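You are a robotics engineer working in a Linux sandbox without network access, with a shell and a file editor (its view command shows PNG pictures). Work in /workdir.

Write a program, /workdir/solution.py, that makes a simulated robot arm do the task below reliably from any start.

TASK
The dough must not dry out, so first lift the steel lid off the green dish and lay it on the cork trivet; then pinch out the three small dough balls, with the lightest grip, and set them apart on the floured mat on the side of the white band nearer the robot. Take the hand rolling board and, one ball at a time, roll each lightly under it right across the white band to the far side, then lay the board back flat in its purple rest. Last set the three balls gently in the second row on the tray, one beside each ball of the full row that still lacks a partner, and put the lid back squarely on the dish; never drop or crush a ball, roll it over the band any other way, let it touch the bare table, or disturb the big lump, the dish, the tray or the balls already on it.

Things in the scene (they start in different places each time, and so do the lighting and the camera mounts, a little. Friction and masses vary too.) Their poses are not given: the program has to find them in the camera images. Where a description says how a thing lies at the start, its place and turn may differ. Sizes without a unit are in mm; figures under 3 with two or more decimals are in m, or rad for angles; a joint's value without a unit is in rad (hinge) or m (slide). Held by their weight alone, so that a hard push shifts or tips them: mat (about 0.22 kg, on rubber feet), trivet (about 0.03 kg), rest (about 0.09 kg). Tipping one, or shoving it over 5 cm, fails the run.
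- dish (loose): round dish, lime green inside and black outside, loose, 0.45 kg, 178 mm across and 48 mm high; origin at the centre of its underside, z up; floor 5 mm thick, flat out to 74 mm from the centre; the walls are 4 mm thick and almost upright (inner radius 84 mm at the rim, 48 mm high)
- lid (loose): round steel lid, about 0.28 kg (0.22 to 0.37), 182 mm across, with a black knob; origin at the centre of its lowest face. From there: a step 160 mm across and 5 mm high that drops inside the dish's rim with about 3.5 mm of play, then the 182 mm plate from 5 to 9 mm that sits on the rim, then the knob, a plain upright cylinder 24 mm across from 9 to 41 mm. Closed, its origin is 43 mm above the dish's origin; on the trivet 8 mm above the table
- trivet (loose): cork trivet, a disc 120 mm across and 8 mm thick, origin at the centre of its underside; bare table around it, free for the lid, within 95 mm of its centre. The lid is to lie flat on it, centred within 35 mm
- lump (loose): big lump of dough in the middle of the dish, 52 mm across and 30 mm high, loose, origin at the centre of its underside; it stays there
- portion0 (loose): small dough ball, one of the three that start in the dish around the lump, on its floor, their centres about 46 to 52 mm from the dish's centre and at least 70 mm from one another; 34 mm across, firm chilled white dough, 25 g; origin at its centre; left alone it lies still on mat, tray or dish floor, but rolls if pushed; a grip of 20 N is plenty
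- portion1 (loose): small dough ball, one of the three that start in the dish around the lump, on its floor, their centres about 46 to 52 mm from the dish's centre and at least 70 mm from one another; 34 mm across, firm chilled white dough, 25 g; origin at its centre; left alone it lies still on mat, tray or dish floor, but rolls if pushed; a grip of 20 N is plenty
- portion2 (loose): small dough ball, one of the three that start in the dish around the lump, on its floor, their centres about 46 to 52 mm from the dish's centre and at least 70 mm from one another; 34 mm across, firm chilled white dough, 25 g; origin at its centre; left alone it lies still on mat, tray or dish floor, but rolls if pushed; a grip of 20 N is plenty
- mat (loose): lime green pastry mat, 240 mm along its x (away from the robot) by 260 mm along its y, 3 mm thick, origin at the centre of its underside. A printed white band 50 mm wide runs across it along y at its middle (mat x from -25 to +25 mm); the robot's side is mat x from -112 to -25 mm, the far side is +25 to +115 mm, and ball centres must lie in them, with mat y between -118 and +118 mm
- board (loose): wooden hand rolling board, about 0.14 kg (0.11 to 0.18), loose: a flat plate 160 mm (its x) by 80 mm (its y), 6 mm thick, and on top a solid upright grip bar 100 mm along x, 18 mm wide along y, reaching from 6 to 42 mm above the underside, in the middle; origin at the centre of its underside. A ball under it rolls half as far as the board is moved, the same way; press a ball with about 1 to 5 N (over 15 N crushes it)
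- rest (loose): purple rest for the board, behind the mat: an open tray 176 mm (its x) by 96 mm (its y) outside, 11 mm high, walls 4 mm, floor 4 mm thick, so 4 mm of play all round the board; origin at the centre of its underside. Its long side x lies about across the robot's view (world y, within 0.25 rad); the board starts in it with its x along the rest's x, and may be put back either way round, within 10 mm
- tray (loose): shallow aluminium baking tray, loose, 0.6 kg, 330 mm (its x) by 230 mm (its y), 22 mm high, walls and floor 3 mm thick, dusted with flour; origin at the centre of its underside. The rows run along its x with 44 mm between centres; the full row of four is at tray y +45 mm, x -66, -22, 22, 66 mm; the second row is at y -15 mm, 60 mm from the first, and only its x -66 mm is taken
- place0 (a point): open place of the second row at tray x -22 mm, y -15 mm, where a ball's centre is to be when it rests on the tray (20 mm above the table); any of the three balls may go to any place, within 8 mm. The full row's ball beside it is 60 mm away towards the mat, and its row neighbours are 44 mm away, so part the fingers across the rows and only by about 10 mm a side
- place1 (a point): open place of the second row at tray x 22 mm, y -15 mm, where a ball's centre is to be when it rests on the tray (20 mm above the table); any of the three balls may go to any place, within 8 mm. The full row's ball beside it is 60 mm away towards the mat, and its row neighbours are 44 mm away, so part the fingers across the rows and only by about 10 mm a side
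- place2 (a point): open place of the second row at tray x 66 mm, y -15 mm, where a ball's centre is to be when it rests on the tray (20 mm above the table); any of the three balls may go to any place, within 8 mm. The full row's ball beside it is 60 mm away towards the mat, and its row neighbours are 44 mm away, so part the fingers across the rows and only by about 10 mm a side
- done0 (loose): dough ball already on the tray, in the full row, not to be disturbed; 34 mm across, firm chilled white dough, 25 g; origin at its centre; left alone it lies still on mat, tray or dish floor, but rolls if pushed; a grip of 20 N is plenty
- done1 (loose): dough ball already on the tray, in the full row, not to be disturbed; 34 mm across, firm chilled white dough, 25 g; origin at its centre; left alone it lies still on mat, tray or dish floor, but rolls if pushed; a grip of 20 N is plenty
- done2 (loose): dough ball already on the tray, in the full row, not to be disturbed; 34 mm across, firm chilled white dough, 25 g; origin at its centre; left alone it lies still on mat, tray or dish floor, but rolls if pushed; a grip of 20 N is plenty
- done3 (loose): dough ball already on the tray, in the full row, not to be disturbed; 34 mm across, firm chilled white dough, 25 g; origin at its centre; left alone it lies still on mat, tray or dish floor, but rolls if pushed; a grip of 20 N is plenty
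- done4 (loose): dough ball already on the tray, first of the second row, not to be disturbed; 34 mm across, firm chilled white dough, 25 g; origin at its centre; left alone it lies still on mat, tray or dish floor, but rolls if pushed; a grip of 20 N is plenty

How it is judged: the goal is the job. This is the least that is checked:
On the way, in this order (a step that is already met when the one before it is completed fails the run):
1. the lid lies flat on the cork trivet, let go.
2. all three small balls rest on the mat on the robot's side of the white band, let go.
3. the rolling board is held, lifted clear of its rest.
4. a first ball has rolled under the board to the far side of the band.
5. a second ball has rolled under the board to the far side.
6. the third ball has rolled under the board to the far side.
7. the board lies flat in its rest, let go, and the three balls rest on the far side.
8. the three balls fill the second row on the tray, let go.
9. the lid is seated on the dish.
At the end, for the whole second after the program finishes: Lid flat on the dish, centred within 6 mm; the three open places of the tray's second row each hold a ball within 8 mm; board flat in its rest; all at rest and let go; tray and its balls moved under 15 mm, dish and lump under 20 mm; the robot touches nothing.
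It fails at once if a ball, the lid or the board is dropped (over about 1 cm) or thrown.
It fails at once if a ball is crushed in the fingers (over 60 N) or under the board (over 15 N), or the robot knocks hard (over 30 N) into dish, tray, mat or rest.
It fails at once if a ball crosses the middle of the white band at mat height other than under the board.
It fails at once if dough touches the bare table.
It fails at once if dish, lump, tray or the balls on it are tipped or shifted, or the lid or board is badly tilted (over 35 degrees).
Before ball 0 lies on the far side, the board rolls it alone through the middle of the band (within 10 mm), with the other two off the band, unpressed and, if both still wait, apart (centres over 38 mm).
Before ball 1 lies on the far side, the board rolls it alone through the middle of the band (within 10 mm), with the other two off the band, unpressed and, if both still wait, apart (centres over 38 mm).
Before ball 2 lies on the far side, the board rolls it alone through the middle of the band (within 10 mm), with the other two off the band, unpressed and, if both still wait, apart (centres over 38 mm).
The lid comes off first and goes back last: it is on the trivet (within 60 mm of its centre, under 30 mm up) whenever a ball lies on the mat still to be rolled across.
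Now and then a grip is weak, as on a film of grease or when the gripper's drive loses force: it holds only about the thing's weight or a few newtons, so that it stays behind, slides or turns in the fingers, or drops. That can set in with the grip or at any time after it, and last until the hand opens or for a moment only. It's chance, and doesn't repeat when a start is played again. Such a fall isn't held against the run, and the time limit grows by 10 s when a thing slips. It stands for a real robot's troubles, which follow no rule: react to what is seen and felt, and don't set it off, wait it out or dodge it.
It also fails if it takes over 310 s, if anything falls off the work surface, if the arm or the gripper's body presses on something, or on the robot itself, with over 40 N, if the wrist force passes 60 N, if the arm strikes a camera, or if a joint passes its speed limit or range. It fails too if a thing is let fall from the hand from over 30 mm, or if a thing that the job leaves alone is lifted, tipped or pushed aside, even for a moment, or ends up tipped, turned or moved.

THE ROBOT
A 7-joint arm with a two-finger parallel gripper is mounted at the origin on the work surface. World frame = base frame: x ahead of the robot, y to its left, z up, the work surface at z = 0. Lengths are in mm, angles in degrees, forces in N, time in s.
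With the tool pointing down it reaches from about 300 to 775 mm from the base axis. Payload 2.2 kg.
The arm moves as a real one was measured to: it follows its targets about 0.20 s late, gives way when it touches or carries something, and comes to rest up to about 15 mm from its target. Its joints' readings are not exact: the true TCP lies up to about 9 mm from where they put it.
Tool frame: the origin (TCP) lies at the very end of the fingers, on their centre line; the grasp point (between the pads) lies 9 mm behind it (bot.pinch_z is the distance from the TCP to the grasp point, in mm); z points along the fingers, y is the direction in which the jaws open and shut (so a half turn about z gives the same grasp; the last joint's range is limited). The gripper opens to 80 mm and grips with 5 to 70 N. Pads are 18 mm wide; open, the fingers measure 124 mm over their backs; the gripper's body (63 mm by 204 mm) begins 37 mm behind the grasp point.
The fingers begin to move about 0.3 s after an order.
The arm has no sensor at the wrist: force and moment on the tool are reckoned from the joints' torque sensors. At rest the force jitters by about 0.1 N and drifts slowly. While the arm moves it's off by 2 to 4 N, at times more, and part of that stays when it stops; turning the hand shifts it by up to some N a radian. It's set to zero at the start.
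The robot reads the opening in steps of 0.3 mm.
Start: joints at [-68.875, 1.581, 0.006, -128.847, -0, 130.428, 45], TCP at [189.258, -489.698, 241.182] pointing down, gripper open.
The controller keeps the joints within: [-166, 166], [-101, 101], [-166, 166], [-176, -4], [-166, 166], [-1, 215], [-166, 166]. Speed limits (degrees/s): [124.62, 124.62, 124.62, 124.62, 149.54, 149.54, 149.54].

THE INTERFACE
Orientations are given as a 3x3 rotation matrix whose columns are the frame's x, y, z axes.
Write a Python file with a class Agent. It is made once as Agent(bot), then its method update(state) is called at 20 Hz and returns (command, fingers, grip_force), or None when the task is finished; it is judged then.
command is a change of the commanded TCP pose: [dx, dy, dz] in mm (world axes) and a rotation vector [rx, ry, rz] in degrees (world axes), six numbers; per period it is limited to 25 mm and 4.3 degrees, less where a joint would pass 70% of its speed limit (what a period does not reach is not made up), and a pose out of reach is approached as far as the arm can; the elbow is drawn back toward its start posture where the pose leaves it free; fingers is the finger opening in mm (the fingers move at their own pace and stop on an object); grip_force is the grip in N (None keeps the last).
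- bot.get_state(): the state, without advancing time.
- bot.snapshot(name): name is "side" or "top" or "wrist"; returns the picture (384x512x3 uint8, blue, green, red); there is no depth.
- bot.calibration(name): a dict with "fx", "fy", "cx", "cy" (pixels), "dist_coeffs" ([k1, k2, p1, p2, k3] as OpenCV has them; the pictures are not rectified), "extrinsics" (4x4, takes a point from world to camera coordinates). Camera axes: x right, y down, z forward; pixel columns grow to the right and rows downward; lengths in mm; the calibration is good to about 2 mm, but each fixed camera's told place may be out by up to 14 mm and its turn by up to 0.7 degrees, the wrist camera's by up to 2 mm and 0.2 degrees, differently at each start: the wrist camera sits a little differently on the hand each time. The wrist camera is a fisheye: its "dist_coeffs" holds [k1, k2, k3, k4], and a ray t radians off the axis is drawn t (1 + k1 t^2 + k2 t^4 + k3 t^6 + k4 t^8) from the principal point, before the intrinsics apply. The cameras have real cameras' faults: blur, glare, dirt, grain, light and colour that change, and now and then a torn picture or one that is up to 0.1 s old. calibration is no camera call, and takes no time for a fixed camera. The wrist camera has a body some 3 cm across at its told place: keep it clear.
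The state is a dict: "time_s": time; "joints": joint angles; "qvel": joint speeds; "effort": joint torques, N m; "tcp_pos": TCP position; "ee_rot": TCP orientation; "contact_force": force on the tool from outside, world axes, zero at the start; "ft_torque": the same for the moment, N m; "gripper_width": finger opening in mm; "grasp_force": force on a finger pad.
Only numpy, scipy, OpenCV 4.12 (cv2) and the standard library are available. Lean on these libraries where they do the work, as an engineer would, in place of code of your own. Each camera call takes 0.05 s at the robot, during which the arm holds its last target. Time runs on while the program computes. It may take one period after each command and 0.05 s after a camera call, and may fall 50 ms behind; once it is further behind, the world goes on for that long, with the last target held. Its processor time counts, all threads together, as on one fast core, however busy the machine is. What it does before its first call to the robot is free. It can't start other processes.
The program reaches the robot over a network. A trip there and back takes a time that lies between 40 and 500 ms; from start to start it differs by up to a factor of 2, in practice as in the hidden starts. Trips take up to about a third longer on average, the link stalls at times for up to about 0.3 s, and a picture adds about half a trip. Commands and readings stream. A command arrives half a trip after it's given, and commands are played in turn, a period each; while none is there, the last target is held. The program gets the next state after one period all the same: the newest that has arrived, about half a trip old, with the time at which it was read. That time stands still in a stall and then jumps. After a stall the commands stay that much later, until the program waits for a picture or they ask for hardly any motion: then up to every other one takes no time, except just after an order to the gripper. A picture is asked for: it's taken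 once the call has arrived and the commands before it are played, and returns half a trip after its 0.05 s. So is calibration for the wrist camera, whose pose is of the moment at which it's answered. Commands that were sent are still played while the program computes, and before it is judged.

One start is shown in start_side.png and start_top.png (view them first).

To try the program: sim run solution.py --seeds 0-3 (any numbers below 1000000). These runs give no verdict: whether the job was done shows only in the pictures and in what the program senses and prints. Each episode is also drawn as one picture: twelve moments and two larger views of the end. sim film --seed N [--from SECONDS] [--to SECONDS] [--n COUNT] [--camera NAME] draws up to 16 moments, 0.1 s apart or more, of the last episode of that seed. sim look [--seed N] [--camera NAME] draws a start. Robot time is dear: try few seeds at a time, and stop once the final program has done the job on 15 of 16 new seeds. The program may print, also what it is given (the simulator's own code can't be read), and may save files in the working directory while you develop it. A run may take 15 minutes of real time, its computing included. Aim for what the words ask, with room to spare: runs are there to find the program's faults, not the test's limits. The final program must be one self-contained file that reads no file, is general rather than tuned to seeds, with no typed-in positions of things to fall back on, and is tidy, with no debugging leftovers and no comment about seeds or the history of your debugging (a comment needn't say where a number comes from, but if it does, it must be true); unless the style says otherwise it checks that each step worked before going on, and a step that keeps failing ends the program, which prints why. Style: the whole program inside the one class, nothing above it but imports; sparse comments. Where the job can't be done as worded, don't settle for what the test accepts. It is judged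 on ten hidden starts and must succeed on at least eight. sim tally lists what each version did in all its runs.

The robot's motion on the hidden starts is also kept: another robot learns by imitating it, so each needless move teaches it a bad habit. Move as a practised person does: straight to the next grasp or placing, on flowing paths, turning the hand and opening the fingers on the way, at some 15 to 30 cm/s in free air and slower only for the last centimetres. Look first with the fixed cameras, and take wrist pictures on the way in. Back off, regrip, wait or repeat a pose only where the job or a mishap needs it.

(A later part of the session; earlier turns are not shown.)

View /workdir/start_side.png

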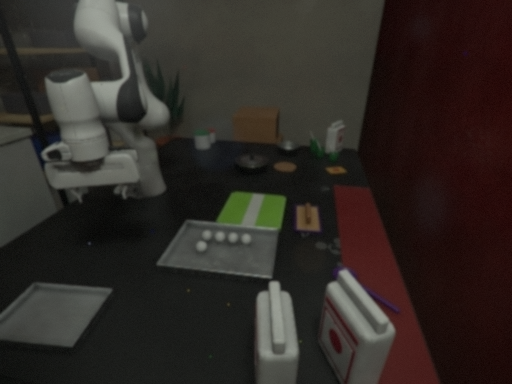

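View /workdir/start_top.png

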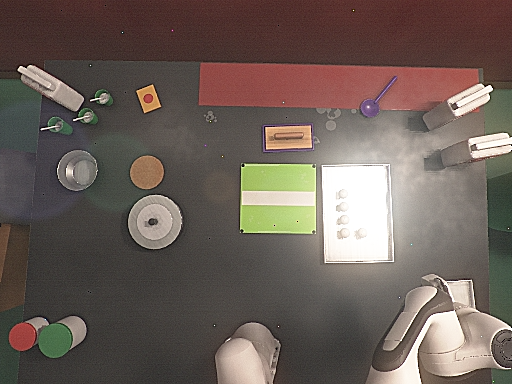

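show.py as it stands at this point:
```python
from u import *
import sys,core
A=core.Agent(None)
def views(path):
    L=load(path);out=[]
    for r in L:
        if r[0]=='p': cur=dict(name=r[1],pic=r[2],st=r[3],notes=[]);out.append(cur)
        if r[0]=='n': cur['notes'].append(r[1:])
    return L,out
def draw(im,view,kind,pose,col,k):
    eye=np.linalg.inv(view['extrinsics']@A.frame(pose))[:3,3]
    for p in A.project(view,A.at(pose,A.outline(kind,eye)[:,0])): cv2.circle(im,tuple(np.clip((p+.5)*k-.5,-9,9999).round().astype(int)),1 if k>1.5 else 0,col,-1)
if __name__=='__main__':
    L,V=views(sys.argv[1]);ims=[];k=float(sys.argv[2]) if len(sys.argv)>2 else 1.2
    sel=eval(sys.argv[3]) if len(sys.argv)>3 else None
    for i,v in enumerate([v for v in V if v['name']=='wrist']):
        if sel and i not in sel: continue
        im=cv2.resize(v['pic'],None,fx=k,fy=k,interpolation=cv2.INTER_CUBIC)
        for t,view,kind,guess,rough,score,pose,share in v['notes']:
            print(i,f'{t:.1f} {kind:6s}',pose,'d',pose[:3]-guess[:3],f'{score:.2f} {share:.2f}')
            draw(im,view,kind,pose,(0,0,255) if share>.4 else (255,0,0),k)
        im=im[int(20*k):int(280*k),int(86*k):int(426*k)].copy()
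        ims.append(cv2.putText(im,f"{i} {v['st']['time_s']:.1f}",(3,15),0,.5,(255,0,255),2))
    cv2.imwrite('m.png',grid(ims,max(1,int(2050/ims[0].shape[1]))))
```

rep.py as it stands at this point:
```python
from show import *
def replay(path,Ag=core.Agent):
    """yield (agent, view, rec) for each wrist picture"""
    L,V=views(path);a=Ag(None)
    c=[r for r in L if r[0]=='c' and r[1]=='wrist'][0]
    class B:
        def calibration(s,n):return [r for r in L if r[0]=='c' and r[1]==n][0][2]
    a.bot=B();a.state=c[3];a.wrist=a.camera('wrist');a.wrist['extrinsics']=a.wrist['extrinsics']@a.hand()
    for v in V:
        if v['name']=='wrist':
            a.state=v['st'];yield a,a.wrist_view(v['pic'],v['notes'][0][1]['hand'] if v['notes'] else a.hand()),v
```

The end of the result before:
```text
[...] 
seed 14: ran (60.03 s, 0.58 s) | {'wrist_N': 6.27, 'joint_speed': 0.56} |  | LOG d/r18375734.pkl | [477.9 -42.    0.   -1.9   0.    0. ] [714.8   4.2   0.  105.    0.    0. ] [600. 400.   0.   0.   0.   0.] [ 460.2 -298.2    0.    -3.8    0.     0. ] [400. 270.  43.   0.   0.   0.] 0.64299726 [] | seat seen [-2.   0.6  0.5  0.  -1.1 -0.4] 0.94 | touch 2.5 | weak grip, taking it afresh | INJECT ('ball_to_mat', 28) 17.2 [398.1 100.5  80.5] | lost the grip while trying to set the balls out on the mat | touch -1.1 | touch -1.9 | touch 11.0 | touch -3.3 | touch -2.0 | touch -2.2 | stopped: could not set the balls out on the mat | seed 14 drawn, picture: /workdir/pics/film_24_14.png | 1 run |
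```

```bash
cd /workdir && python3 show.py d/r18375291.pkl 2 "[11,12,13,14,15,16]"; cp m.png m12.png;  python3 show.py d/r18375734.pkl 1.5; cp m.png m14.png
```

View /workdir/m12.png

View /workdir/m14.png

```text
11 49.6 board  [ 375.6 -144.4   64.     0.7    1.9   -0.1] d [ 1.2 -0.2  0.3] 0.00 0.98
11 49.6 ball   [425.1  -0.1  24.2   0.    0.    0. ] d [-0.3  0.5  0. ] 0.99 0.69
11 49.6 ball   [425.5 -73.7  24.2   0.    0.    0. ] d [-0.4 -1.1  0. ] 0.95 1.00
12 55.8 board  [375.8 -74.8  65.9   0.8   4.9  -0.1] d [ 1.5 -0.1  1.2] 0.00 0.95
12 55.8 ball   [426.7  -0.6  24.2   0.    0.    0. ] d [ 1.2 -0.   0. ] 0.95 1.00
12 55.8 ball   [ 532.3 -139.7   24.2    0.     0.     0. ] d [2.7 4.3 0. ] 0.95 0.97
13 58.1 board  [678.1 -57.8  46.5  98.1   0.1  -0.2] d [-0.2  1.4  0. ] 0.00 1.00
13 58.1 ball   [ 526.  -147.4   24.2    0.     0.     0. ] d [-3.6 -3.5  0. ] 0.37 0.95
14 60.9 board  [680.1 -59.8   9.6  98.2   0.    0. ] d [ 0.5 -1.3  1.5] 1.05 0.95
14 60.9 rest   [679.  -59.7   7.7  98.5   0.    0. ] d [-0.6 -1.2  3.6] 0.90 0.84
16 65.5 board  [375.9 -72.4  63.3   1.1   4.7   0.1] d [ 2.4  0.1 -0.5] 0.00 1.00
16 65.5 ball   [426.6  -0.9  24.2   0.    0.    0. ] d [ 1.1 -0.3  0. ] 0.95 1.00
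16 65.5 ball   [ 532.3 -139.7   24.2    0.     0.     0. ] d [2.7 4.2 0. ] 0.94 1.00
0 4.6 lid    [412.1 257.6  45.2  14.    0.    0. ] d [ 12.1 -12.4   2.2] 0.79 0.90
0 4.6 trivet [617.7 392.7   2.4   0.    0.    0. ] d [5.6 5.2 0.2] 1.29 0.93
1 5.8 lid    [410.1 258.1  45.7  14.   -1.1  -0.4] d [-2.   0.6  0.5] 0.00 0.94
2 11.9 dish   [411.6 257.6   3.4   0.    0.    0. ] d [-0.5  0.1  1.2] 0.64 1.00
2 11.9 ball   [400.8 305.9  25.4   0.    0.    0. ] d [-10.8  48.3   0. ] 0.95 0.97
2 11.9 ball   [457.4 240.6  25.4   0.    0.    0. ] d [ 45.8 -17.1   0. ] 0.95 0.94
2 11.9 ball   [375.  227.8  25.4   0.    0.    0. ] d [-36.6 -29.9   0. ] 0.91 0.89
2 11.9 lid    [616.3 398.6  13.3  14.    0.    0. ] d [-1.4  5.9  2.9] 0.96 0.85
3 19.9 ball   [434.2 -97.8  22.2   0.    0.    0. ] d [-0.8  4.   0. ] 0.96 1.00
4 20.3 ball   [433.9 -97.8  22.2   0.    0.    0. ] d [-1.1  4.1  0. ] 0.96 0.97
4 20.3 ball   [395.3 302.   25.4   0.    0.    0. ] d [-5.4 -3.9  0. ] 0.59 0.50
4 20.3 ball   [451.6 229.1  25.4   0.    0.    0. ] d [ -5.7 -11.5   0. ] 0.55 0.69
5 22.6 ball   [456.2 239.5  25.4   0.    0.    0. ] d [-1.1 -1.1  0. ] 0.80 0.83
6 26.4 mat    [487.8 -55.4   4.9  -1.3  -0.6  -0.4] d [-2.2 -0.9  2.6] 1.04 0.98
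6 26.4 tray   [ 455.8 -331.8   -1.9   -4.3   -0.4   -2. ] d [-16.5 -21.2  -4.1] 0.47 0.89
7 31.0 ball   [401.8 307.3  25.4   0.    0.    0. ] d [1.  1.4 0. ] 0.86 1.00
8 37.7 ball   [441.3 -53.4  23.9   0.    0.    0. ] d [1.5 0.9 0. ] 0.94 0.97
9 42.7 ball   [446.9 -53.2  23.9   0.    0.    0. ] d [7.2 1.1 0. ] 0.82 0.94
10 48.5 ball   [441.6 -56.4  23.9   0.    0.    0. ] d [ 1.9 -2.2  0. ] 0.97 1.00
11 54.1 ball   [441.6 -56.7  23.9   0.    0.    0. ] d [ 1.8 -2.4  0. ] 0.97 1.00
```

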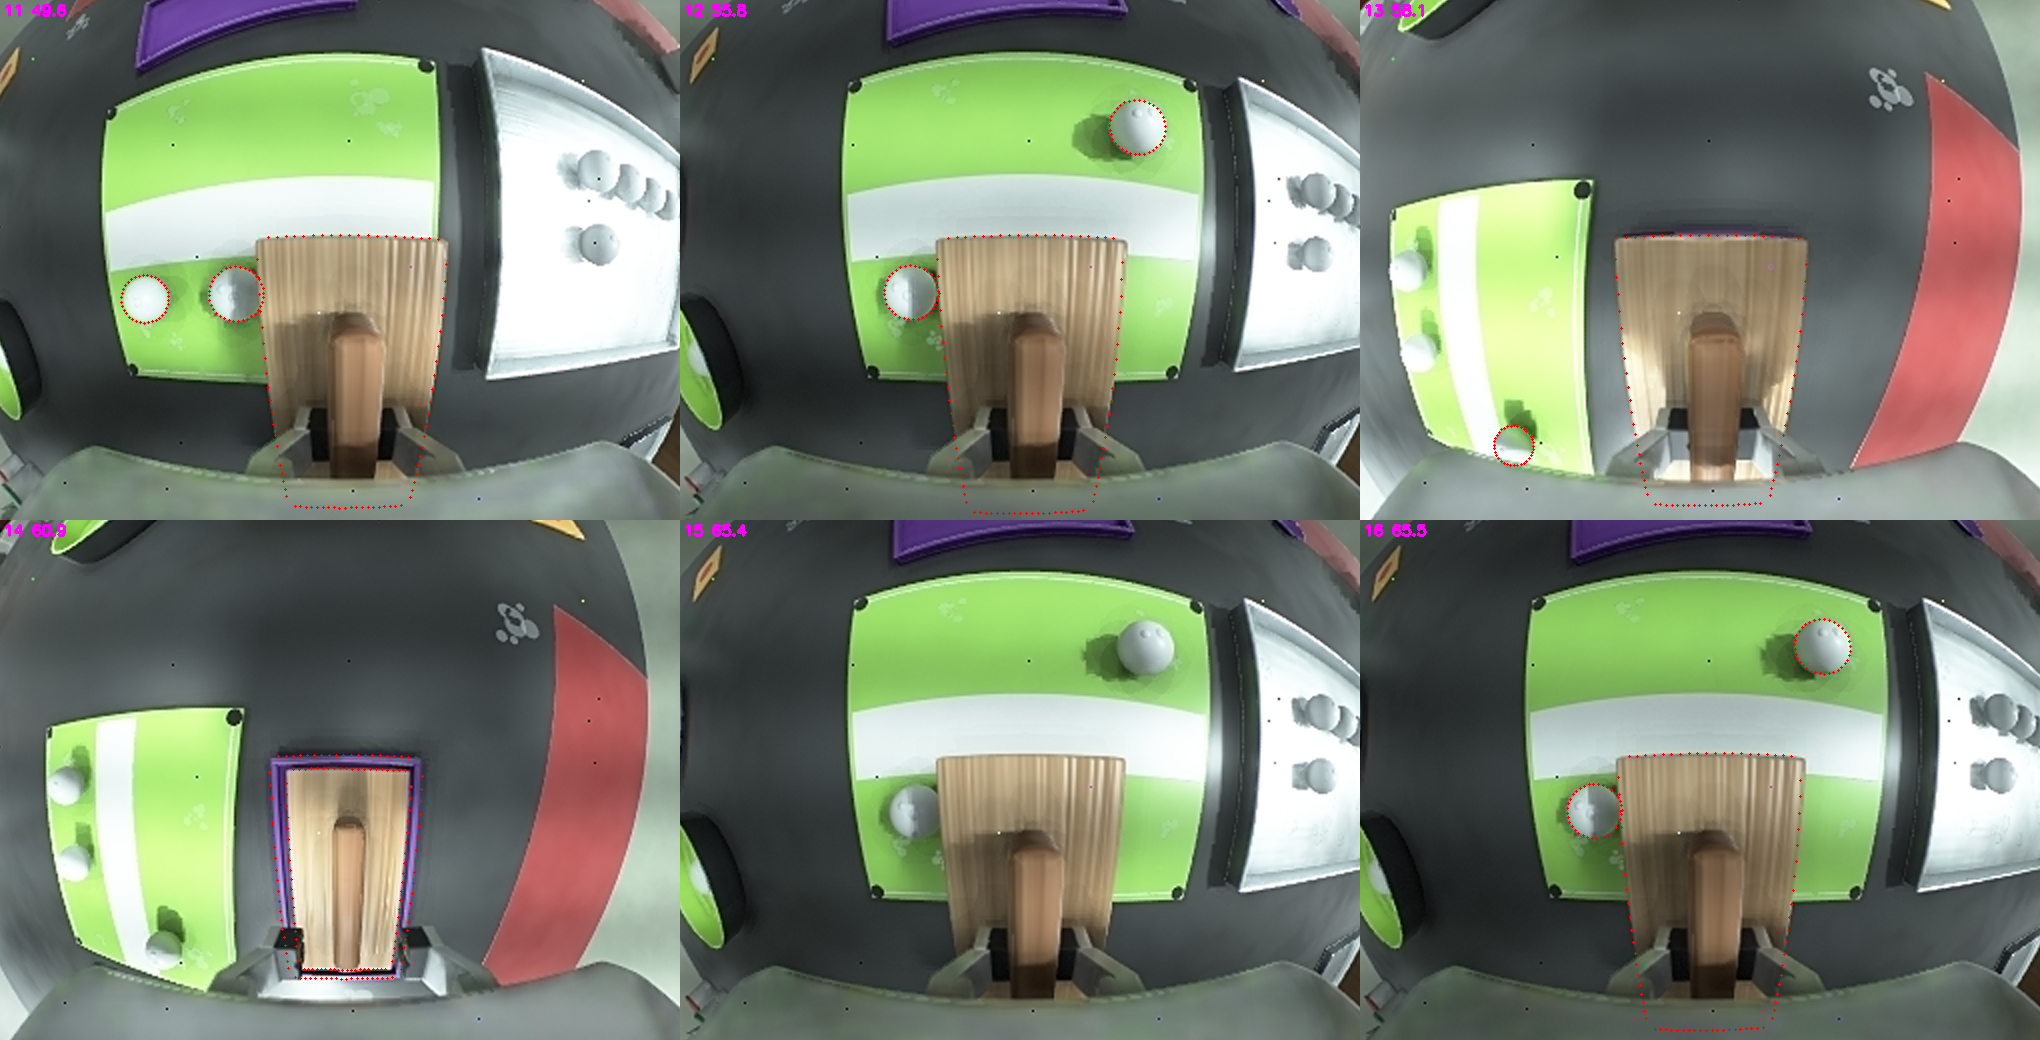

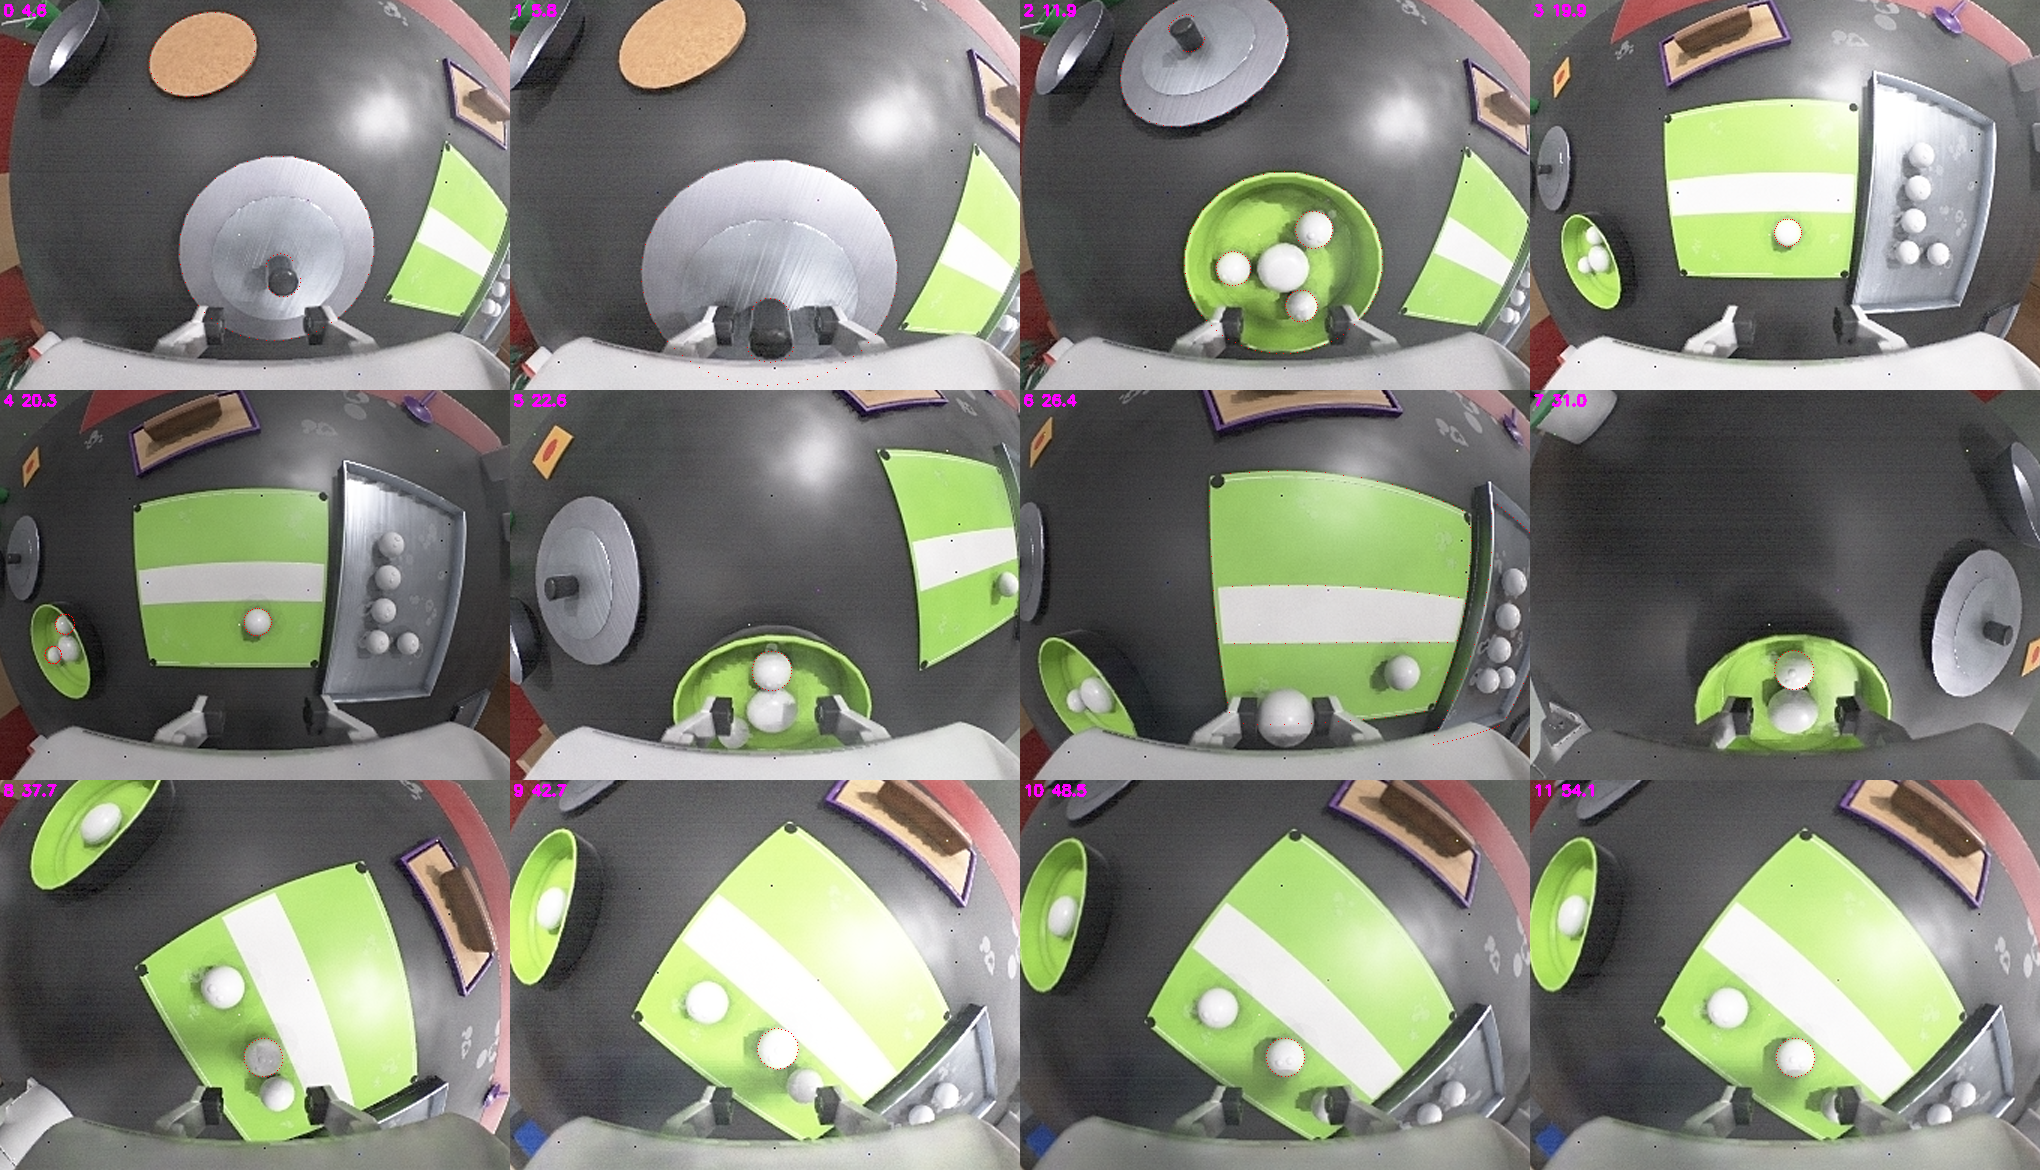

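```bash
cd /workdir && cat > bh.py <<'EOF'
from rep import *
import sys,pickle
np.set_printoptions(precision=1,suppress=True,linewidth=200)
out=[]
for name in "r17180490 r17180579 r17519192 r17519988 r17519954 r17519731 r18039497 r18039156 r18039501 r18375291 r18375180".split():
    for a,v,rec in replay('d/'+name+'.pkl'):
        n=rec['notes']
        if n and n[0][2]=='board' and rec['st']['gripper_width']<22: out.append((name,rec['st']['time_s'],v,n[0][3],rec['pic']))
pickle.dump(out,open('d/boards.pk','wb'))
EOF
python3 bh.py; cat > bh2.py <<'EOF'
from show import *
import pickle
np.set_printoptions(precision=1,suppress=True,linewidth=250)
D=pickle.load(open('d/boards.pk','rb'))
class B(core.Agent):
    def outline(s,kind,eye):
        return np.vstack([s.square_edge(160,80,6,20),s.square_edge(84,18,41,12)[np.r_[0:12,24:36]],s.square_edge(100,14,s.H,6)[6:12]])
class C(core.Agent):
    @staticmethod
    def edge_strength(kind,profile):
        change=profile[:,2:]-profile[:,:-2]
        return np.maximum(change@[0,1.5,-1.5],0)+0.3*np.linalg.norm(change,axis=2)/3**.5
b=B(None);b.H=41;c=C(None)
for name,t,v,g,pic in D:
    h=A.pose(v['hand']);r=[]
    for ag,d,se in ((A,(4,2,4,1,3,0),(8,5,3,2)),(A,(3,2,1,1,1,0),(4,2,2)),(b,(4,2,4,1,3,0),(8,5,3,2)),(c,(4,2,4,1,3,0),(8,5,3,2))):
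        p,s=ag.fit(v,'board',g,d,se); r.append('x%5.1f z%5.1f p%5.1f s%.2f'%(*A.relative(h,p)[[0,2,4]],s))
    print(name[-4:],'%5.1f'%t,' | '.join(r))
EOF
python3 bh2.py; sim film --seed 13 --from 46.5 --to 82 --n 16 --camera top
```

```text
0490  42.7 x -1.3 z 17.2 p -1.1 s0.98 | x -1.3 z 17.2 p -1.0 s0.98 | x -0.6 z 18.2 p  1.5 s0.87 | x -1.4 z 17.0 p -1.5 s1.00
0490  48.6 x -1.4 z 17.3 p -1.2 s0.93 | x -1.4 z 17.3 p -1.0 s0.95 | x -0.6 z 18.7 p  1.8 s0.93 | x -1.5 z 17.1 p -1.7 s1.00
0490  54.5 x -0.9 z 16.0 p  0.2 s0.84 | x -0.9 z 15.9 p  0.1 s0.88 | x -0.7 z 16.7 p  1.1 s0.93 | x -1.6 z 17.4 p -1.9 s1.00
0490  60.9 x -1.4 z 17.1 p -1.1 s1.00 | x -1.4 z 17.1 p -1.1 s1.00 | x -1.3 z 17.4 p -0.7 s0.85 | x -1.5 z 17.0 p -1.2 s1.00
0490  75.7 x -3.6 z 16.1 p -1.6 s0.98 | x -3.6 z 16.1 p -1.5 s0.98 | x -3.4 z 16.4 p -0.9 s0.89 | x -3.6 z 15.9 p -1.8 s1.00
0490  82.0 x -3.6 z 16.1 p -1.2 s1.00 | x -3.4 z 16.4 p -0.7 s1.00 | x -3.6 z 16.1 p -1.2 s0.91 | x -3.7 z 16.1 p -1.1 s1.00
0490  97.0 x -3.7 z 16.0 p -1.3 s0.98 | x -3.5 z 16.1 p -1.0 s0.98 | x -3.5 z 16.1 p -0.9 s0.89 | x -3.7 z 15.9 p -1.4 s1.00
0490 103.3 x -3.7 z 15.8 p -1.1 s1.00 | x -3.7 z 15.8 p -1.0 s1.00 | x -3.7 z 15.8 p -1.1 s0.93 | x -3.7 z 15.8 p -1.0 s1.00
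0490 118.3 x -3.4 z 15.8 p -1.3 s0.98 | x -3.3 z 16.0 p -1.1 s0.98 | x -2.9 z 16.6 p  0.1 s0.89 | x -3.4 z 15.6 p -1.5 s1.00
0490 124.9 x -3.3 z 15.6 p -1.2 s1.00 | x -3.3 z 15.6 p -1.2 s1.00 | x -2.9 z 16.1 p -0.1 s0.85 | x -3.4 z 15.5 p -1.2 s1.00
0490 139.8 x -3.5 z 15.3 p -2.3 s0.98 | x -3.5 z 15.3 p -2.3 s0.98 | x -2.8 z 16.3 p -0.0 s0.89 | x -3.5 z 15.1 p -2.5 s0.95
0490 146.0 x -3.3 z 16.1 p -1.0 s1.00 | x -3.3 z 16.1 p -1.0 s1.00 | x -3.4 z 15.7 p -1.6 s0.94 | x -3.4 z 16.0 p -1.0 s0.98
0579  40.5 x -2.4 z 16.3 p -1.2 s0.93 | x -2.3 z 16.4 p -0.9 s0.95 | x -2.2 z 16.5 p -0.7 s0.93 | x -2.4 z 16.3 p -1.2 s1.00
0579  46.7 x -2.4 z 16.4 p -1.2 s0.93 | x -2.4 z 16.2 p -1.1 s0.91 | x -2.1 z 16.7 p -0.1 s0.87 | x -2.5 z 16.2 p -1.5 s1.00
0579  52.6 x -2.0 z 15.6 p  0.2 s0.93 | x -2.0 z 15.2 p -0.2 s0.93 | x -1.9 z 16.0 p  0.6 s0.87 | x -2.5 z 16.5 p -1.6 s1.00
0579  58.8 x -2.6 z 16.0 p -1.5 s1.00 | x -2.6 z 16.0 p -1.4 s1.00 | x -2.4 z 16.4 p -0.7 s0.94 | x -2.7 z 16.0 p -1.5 s1.00
9192  41.0 x -1.1 z 16.3 p -0.9 s0.93 | x -1.0 z 16.4 p -0.7 s1.00 | x -1.1 z 16.5 p -0.8 s0.89 | x -1.0 z 15.9 p -1.0 s1.00
9192  47.2 x -1.1 z 16.1 p -0.8 s0.95 | x -1.1 z 16.2 p -0.7 s0.93 | x -1.1 z 16.2 p -0.9 s0.89 | x -1.0 z 15.9 p -0.9 s1.00
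9192  53.4 x -1.0 z 16.3 p -0.4 s1.00 | x -1.0 z 16.3 p -0.3 s1.00 | x -1.1 z 16.1 p -0.8 s0.92 | x -1.0 z 16.1 p -0.6 s1.00
9192  59.5 x -1.2 z 16.2 p -0.6 s1.00 | x -1.2 z 16.3 p -0.5 s1.00 | x -1.3 z 16.2 p -0.6 s0.94 | x -1.4 z 16.0 p -0.7 s1.00
9988  40.5 x  0.3 z 13.4 p  0.5 s0.93 | x  0.3 z 13.3 p  0.3 s0.93 | x  0.5 z 14.1 p  1.4 s0.86 | x  0.4 z 13.3 p  0.3 s1.00
9988  46.9 x  0.3 z 12.8 p -2.2 s0.91 | x  0.6 z 13.6 p -0.8 s0.86 | x  1.1 z 13.9 p  1.5 s0.86 | x  0.3 z 13.2 p  0.2 s1.00
9988  53.3 x  0.8 z 11.4 p -0.9 s0.84 | x  0.4 z 12.7 p  0.3 s0.72 | x  1.0 z 12.3 p  0.8 s0.78 | x  0.6 z 12.8 p  0.5 s0.91
9988  60.0 x  0.5 z 13.6 p  0.8 s0.91 | x  0.4 z 13.6 p  0.7 s0.91 | x  0.1 z 12.0 p -1.3 s0.82 | x  0.4 z 13.3 p  0.6 s0.91
9954  43.0 x  1.3 z 14.3 p  1.2 s0.98 | x  1.3 z 14.2 p  1.0 s0.98 | x  1.4 z 14.5 p  1.8 s0.94 | x  1.3 z 14.1 p  1.0 s1.00
9954  49.4 x  1.3 z 14.3 p  1.2 s1.00 | x  1.3 z 14.2 p  1.0 s1.00 | x  1.5 z 14.7 p  2.0 s0.96 | x  1.3 z 14.2 p  0.9 s1.00
9954  55.8 x  1.3 z 14.3 p  1.3 s0.98 | x  1.3 z 14.2 p  1.0 s0.98 | x  1.5 z 14.6 p  2.0 s0.96 | x  1.3 z 14.0 p  1.0 s1.00
9954  62.5 x  1.3 z 15.3 p  1.8 s0.88 | x  1.1 z 14.2 p  0.7 s1.00 | x  1.4 z 16.2 p  2.7 s0.88 | x  1.2 z 14.3 p  0.9 s1.00
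9731  42.3 x -3.0 z 13.6 p -0.8 s0.98 | x -3.0 z 13.8 p -0.5 s0.98 | x -2.7 z 14.4 p  0.7 s0.89 | x -3.1 z 13.1 p -1.2 s1.00
9731  48.6 x -3.1 z 13.3 p -1.1 s0.91 | x -3.0 z 13.6 p -0.5 s0.93 | x -2.7 z 14.5 p  0.8 s0.89 | x -3.1 z 13.4 p -1.2 s1.00
9731  54.9 x -2.8 z 13.5 p -0.0 s1.00 | x -2.8 z 13.7 p  0.1 s1.00 | x -2.6 z 14.3 p  0.8 s0.94 | x -2.9 z 13.4 p -0.7 s1.00
9731  61.7 x -2.9 z 12.9 p -1.2 s1.00 | x -2.9 z 13.1 p -1.0 s1.00 | x -2.6 z 13.7 p  0.2 s0.96 | x -3.0 z 12.9 p -1.2 s1.00
9497  43.5 x -1.7 z 14.4 p -1.0 s0.98 | x -1.7 z 14.4 p -0.8 s0.98 | x -1.8 z 14.3 p -1.1 s0.94 | x -2.1 z 14.6 p -0.7 s0.68
9497  49.7 x -1.5 z 14.5 p -1.0 s0.56 | x -1.4 z 14.4 p -1.0 s0.56 | x -1.6 z 14.3 p -1.3 s0.58 | x -3.2 z 14.7 p -0.7 s0.48
9497  55.8 x -1.5 z 14.5 p -0.8 s0.74 | x -1.5 z 14.6 p -0.7 s0.74 | x -1.7 z 14.4 p -1.2 s0.75 | x -2.9 z 14.7 p -0.5 s0.55
9497  62.1 x -2.6 z 14.4 p -0.7 s1.00 | x -2.6 z 14.4 p -0.6 s1.00 | x -2.6 z 14.5 p -0.5 s0.94 | x -2.7 z 14.3 p -0.8 s0.93
9156  40.0 x -2.2 z 16.3 p -1.1 s0.98 | x -2.2 z 16.6 p -1.1 s0.98 | x -2.0 z 16.7 p -0.4 s0.89 | x -2.2 z 16.4 p -1.2 s1.00
9156  45.9 x -2.2 z 16.3 p -1.0 s1.00 | x -2.1 z 16.4 p -0.7 s0.98 | x -2.0 z 16.6 p -0.3 s0.93 | x -2.2 z 16.4 p -1.2 s1.00
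9156  51.9 x -2.3 z 16.4 p -1.2 s0.95 | x -1.7 z 15.1 p  0.2 s0.91 | x -1.9 z 16.6 p -0.0 s0.85 | x -2.4 z 16.5 p -1.5 s0.98
9156  58.1 x -2.6 z 16.7 p -1.3 s1.00 | x -2.7 z 16.3 p -1.7 s1.00 | x -2.5 z 16.6 p -1.1 s0.85 | x -2.7 z 16.4 p -1.5 s1.00
9501  41.2 x -2.5 z 16.2 p -1.2 s0.93 | x -2.4 z 16.3 p -1.0 s0.95 | x -2.6 z 16.1 p -1.4 s0.89 | x -2.5 z 16.2 p -1.2 s1.00
9501  47.2 x -2.5 z 16.3 p -1.4 s0.91 | x -2.5 z 16.3 p -1.3 s0.93 | x -2.6 z 16.2 p -1.5 s0.85 | x -2.6 z 16.1 p -1.7 s1.00
9501  53.2 x -2.2 z 16.1 p -0.3 s1.00 | x -2.2 z 16.0 p -0.3 s1.00 | x -2.3 z 15.8 p -0.8 s0.91 | x -2.3 z 15.9 p -0.8 s1.00
9501  60.1 x -2.5 z 16.1 p -1.4 s1.00 | x -2.5 z 16.2 p -1.3 s1.00 | x -2.3 z 16.7 p -0.4 s0.98 | x -5.5 z 16.1 p -1.2 s0.98
5291  49.6 x -1.7 z 13.8 p -1.9 s0.98 | x -1.7 z 13.6 p -2.0 s0.98 | x -1.2 z 15.0 p  0.1 s0.91 | x -1.6 z 13.5 p -2.0 s1.00
5291  55.8 x -2.6 z 12.7 p -5.0 s0.95 | x -1.9 z 13.5 p -2.6 s0.93 | x -1.2 z 14.7 p  0.0 s0.89 | x -1.6 z 13.5 p -1.9 s1.00
5291  58.1 x -1.6 z 14.1 p -1.0 s1.00 | x -1.6 z 14.2 p -0.8 s1.00 | x -1.4 z 14.6 p  0.1 s0.92 | x -1.8 z 14.0 p -1.0 s1.00
5291  65.5 x -3.6 z 14.5 p -4.8 s1.00 | x -2.8 z 14.6 p -2.5 s0.95 | x -2.1 z 16.0 p -0.0 s0.91 | x -2.6 z 14.9 p -1.9 s1.00
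5291  67.8 x -2.6 z 15.5 p -1.2 s1.00 | x -2.6 z 15.5 p -1.1 s1.00 | x -2.3 z 16.1 p  0.0 s0.89 | x -2.8 z 15.4 p -1.3 s1.00
5291  74.9 x -4.3 z 20.9 p -3.8 s0.89 | x -3.9 z 15.4 p -4.8 s1.00 | x -2.3 z 16.5 p -0.2 s0.91 | x -2.9 z 15.8 p -2.1 s1.00
5291  77.2 x -2.9 z 16.8 p -0.7 s1.00 | x -2.9 z 16.2 p -1.1 s1.00 | x -2.4 z 17.5 p  0.7 s0.91 | x -4.7 z 16.0 p -1.3 s0.91
5291  84.2 x -3.8 z 15.8 p -3.8 s0.98 | x -3.5 z 15.8 p -3.1 s0.95 | x -2.4 z 17.9 p  0.5 s0.89 | x -3.1 z 15.9 p -2.2 s1.00
5291  86.5 x -2.9 z 17.1 p -0.5 s1.00 | x -2.9 z 17.1 p -0.5 s1.00 | x -2.7 z 17.5 p  0.3 s0.91 | x -4.8 z 16.4 p -1.2 s0.89
5291  97.3 x -4.1 z 15.9 p -3.5 s0.93 | x -3.8 z 15.9 p -3.0 s0.95 | x -2.8 z 18.2 p  0.7 s0.85 | x -3.4 z 16.2 p -1.9 s1.00
5291 104.2 x -3.8 z 12.7 p -4.2 s0.89 | x -2.9 z 14.5 p -0.8 s0.81 | x -2.9 z 14.3 p -0.7 s0.78 | x -3.6 z 16.2 p -2.3 s1.00
5291 106.5 x -3.2 z 17.3 p -0.4 s1.00 | x -3.2 z 17.3 p -0.4 s1.00 | x -3.0 z 17.5 p  0.2 s0.93 | x -3.2 z 16.9 p -0.8 s1.00
5180  54.2 x -0.3 z 10.7 p  3.9 s1.00 | x -0.3 z 10.7 p  3.8 s1.00 | x -2.2 z  9.0 p -6.1 s0.74 | x -0.2 z 11.0 p  4.1 s1.00
5180  60.4 x -0.3 z 10.7 p  3.2 s0.98 | x -0.2 z 10.9 p  3.5 s0.98 | x -2.2 z  8.9 p -6.1 s0.72 | x -0.2 z 10.7 p  3.5 s1.00
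5180  67.1 x -0.2 z 10.7 p  3.5 s1.00 | x -0.2 z 10.6 p  3.4 s1.00 | x -2.0 z  7.2 p -6.8 s0.67 | x -0.2 z 10.7 p  3.7 s1.00
5180  73.7 x -0.4 z 11.3 p  4.3 s1.00 | x -0.4 z 11.3 p  4.2 s1.00 | x -0.3 z 11.8 p  5.2 s0.94 | x -0.5 z 11.3 p  4.5 s1.00
5180  83.9 x -3.1 z 13.8 p  1.3 s0.89 | x  0.3 z 13.6 p  1.0 s0.91 | x -0.7 z 14.2 p  2.0 s0.79 | x -0.6 z 13.9 p  1.5 s1.00
5180  88.5 x -1.0 z 13.7 p  1.1 s1.00 | x -1.1 z 13.7 p  1.0 s1.00 | x -1.2 z 13.4 p  0.5 s0.87 | x -1.0 z 13.6 p  1.1 s1.00
picture: /workdir/pics/part_3_13.png
```

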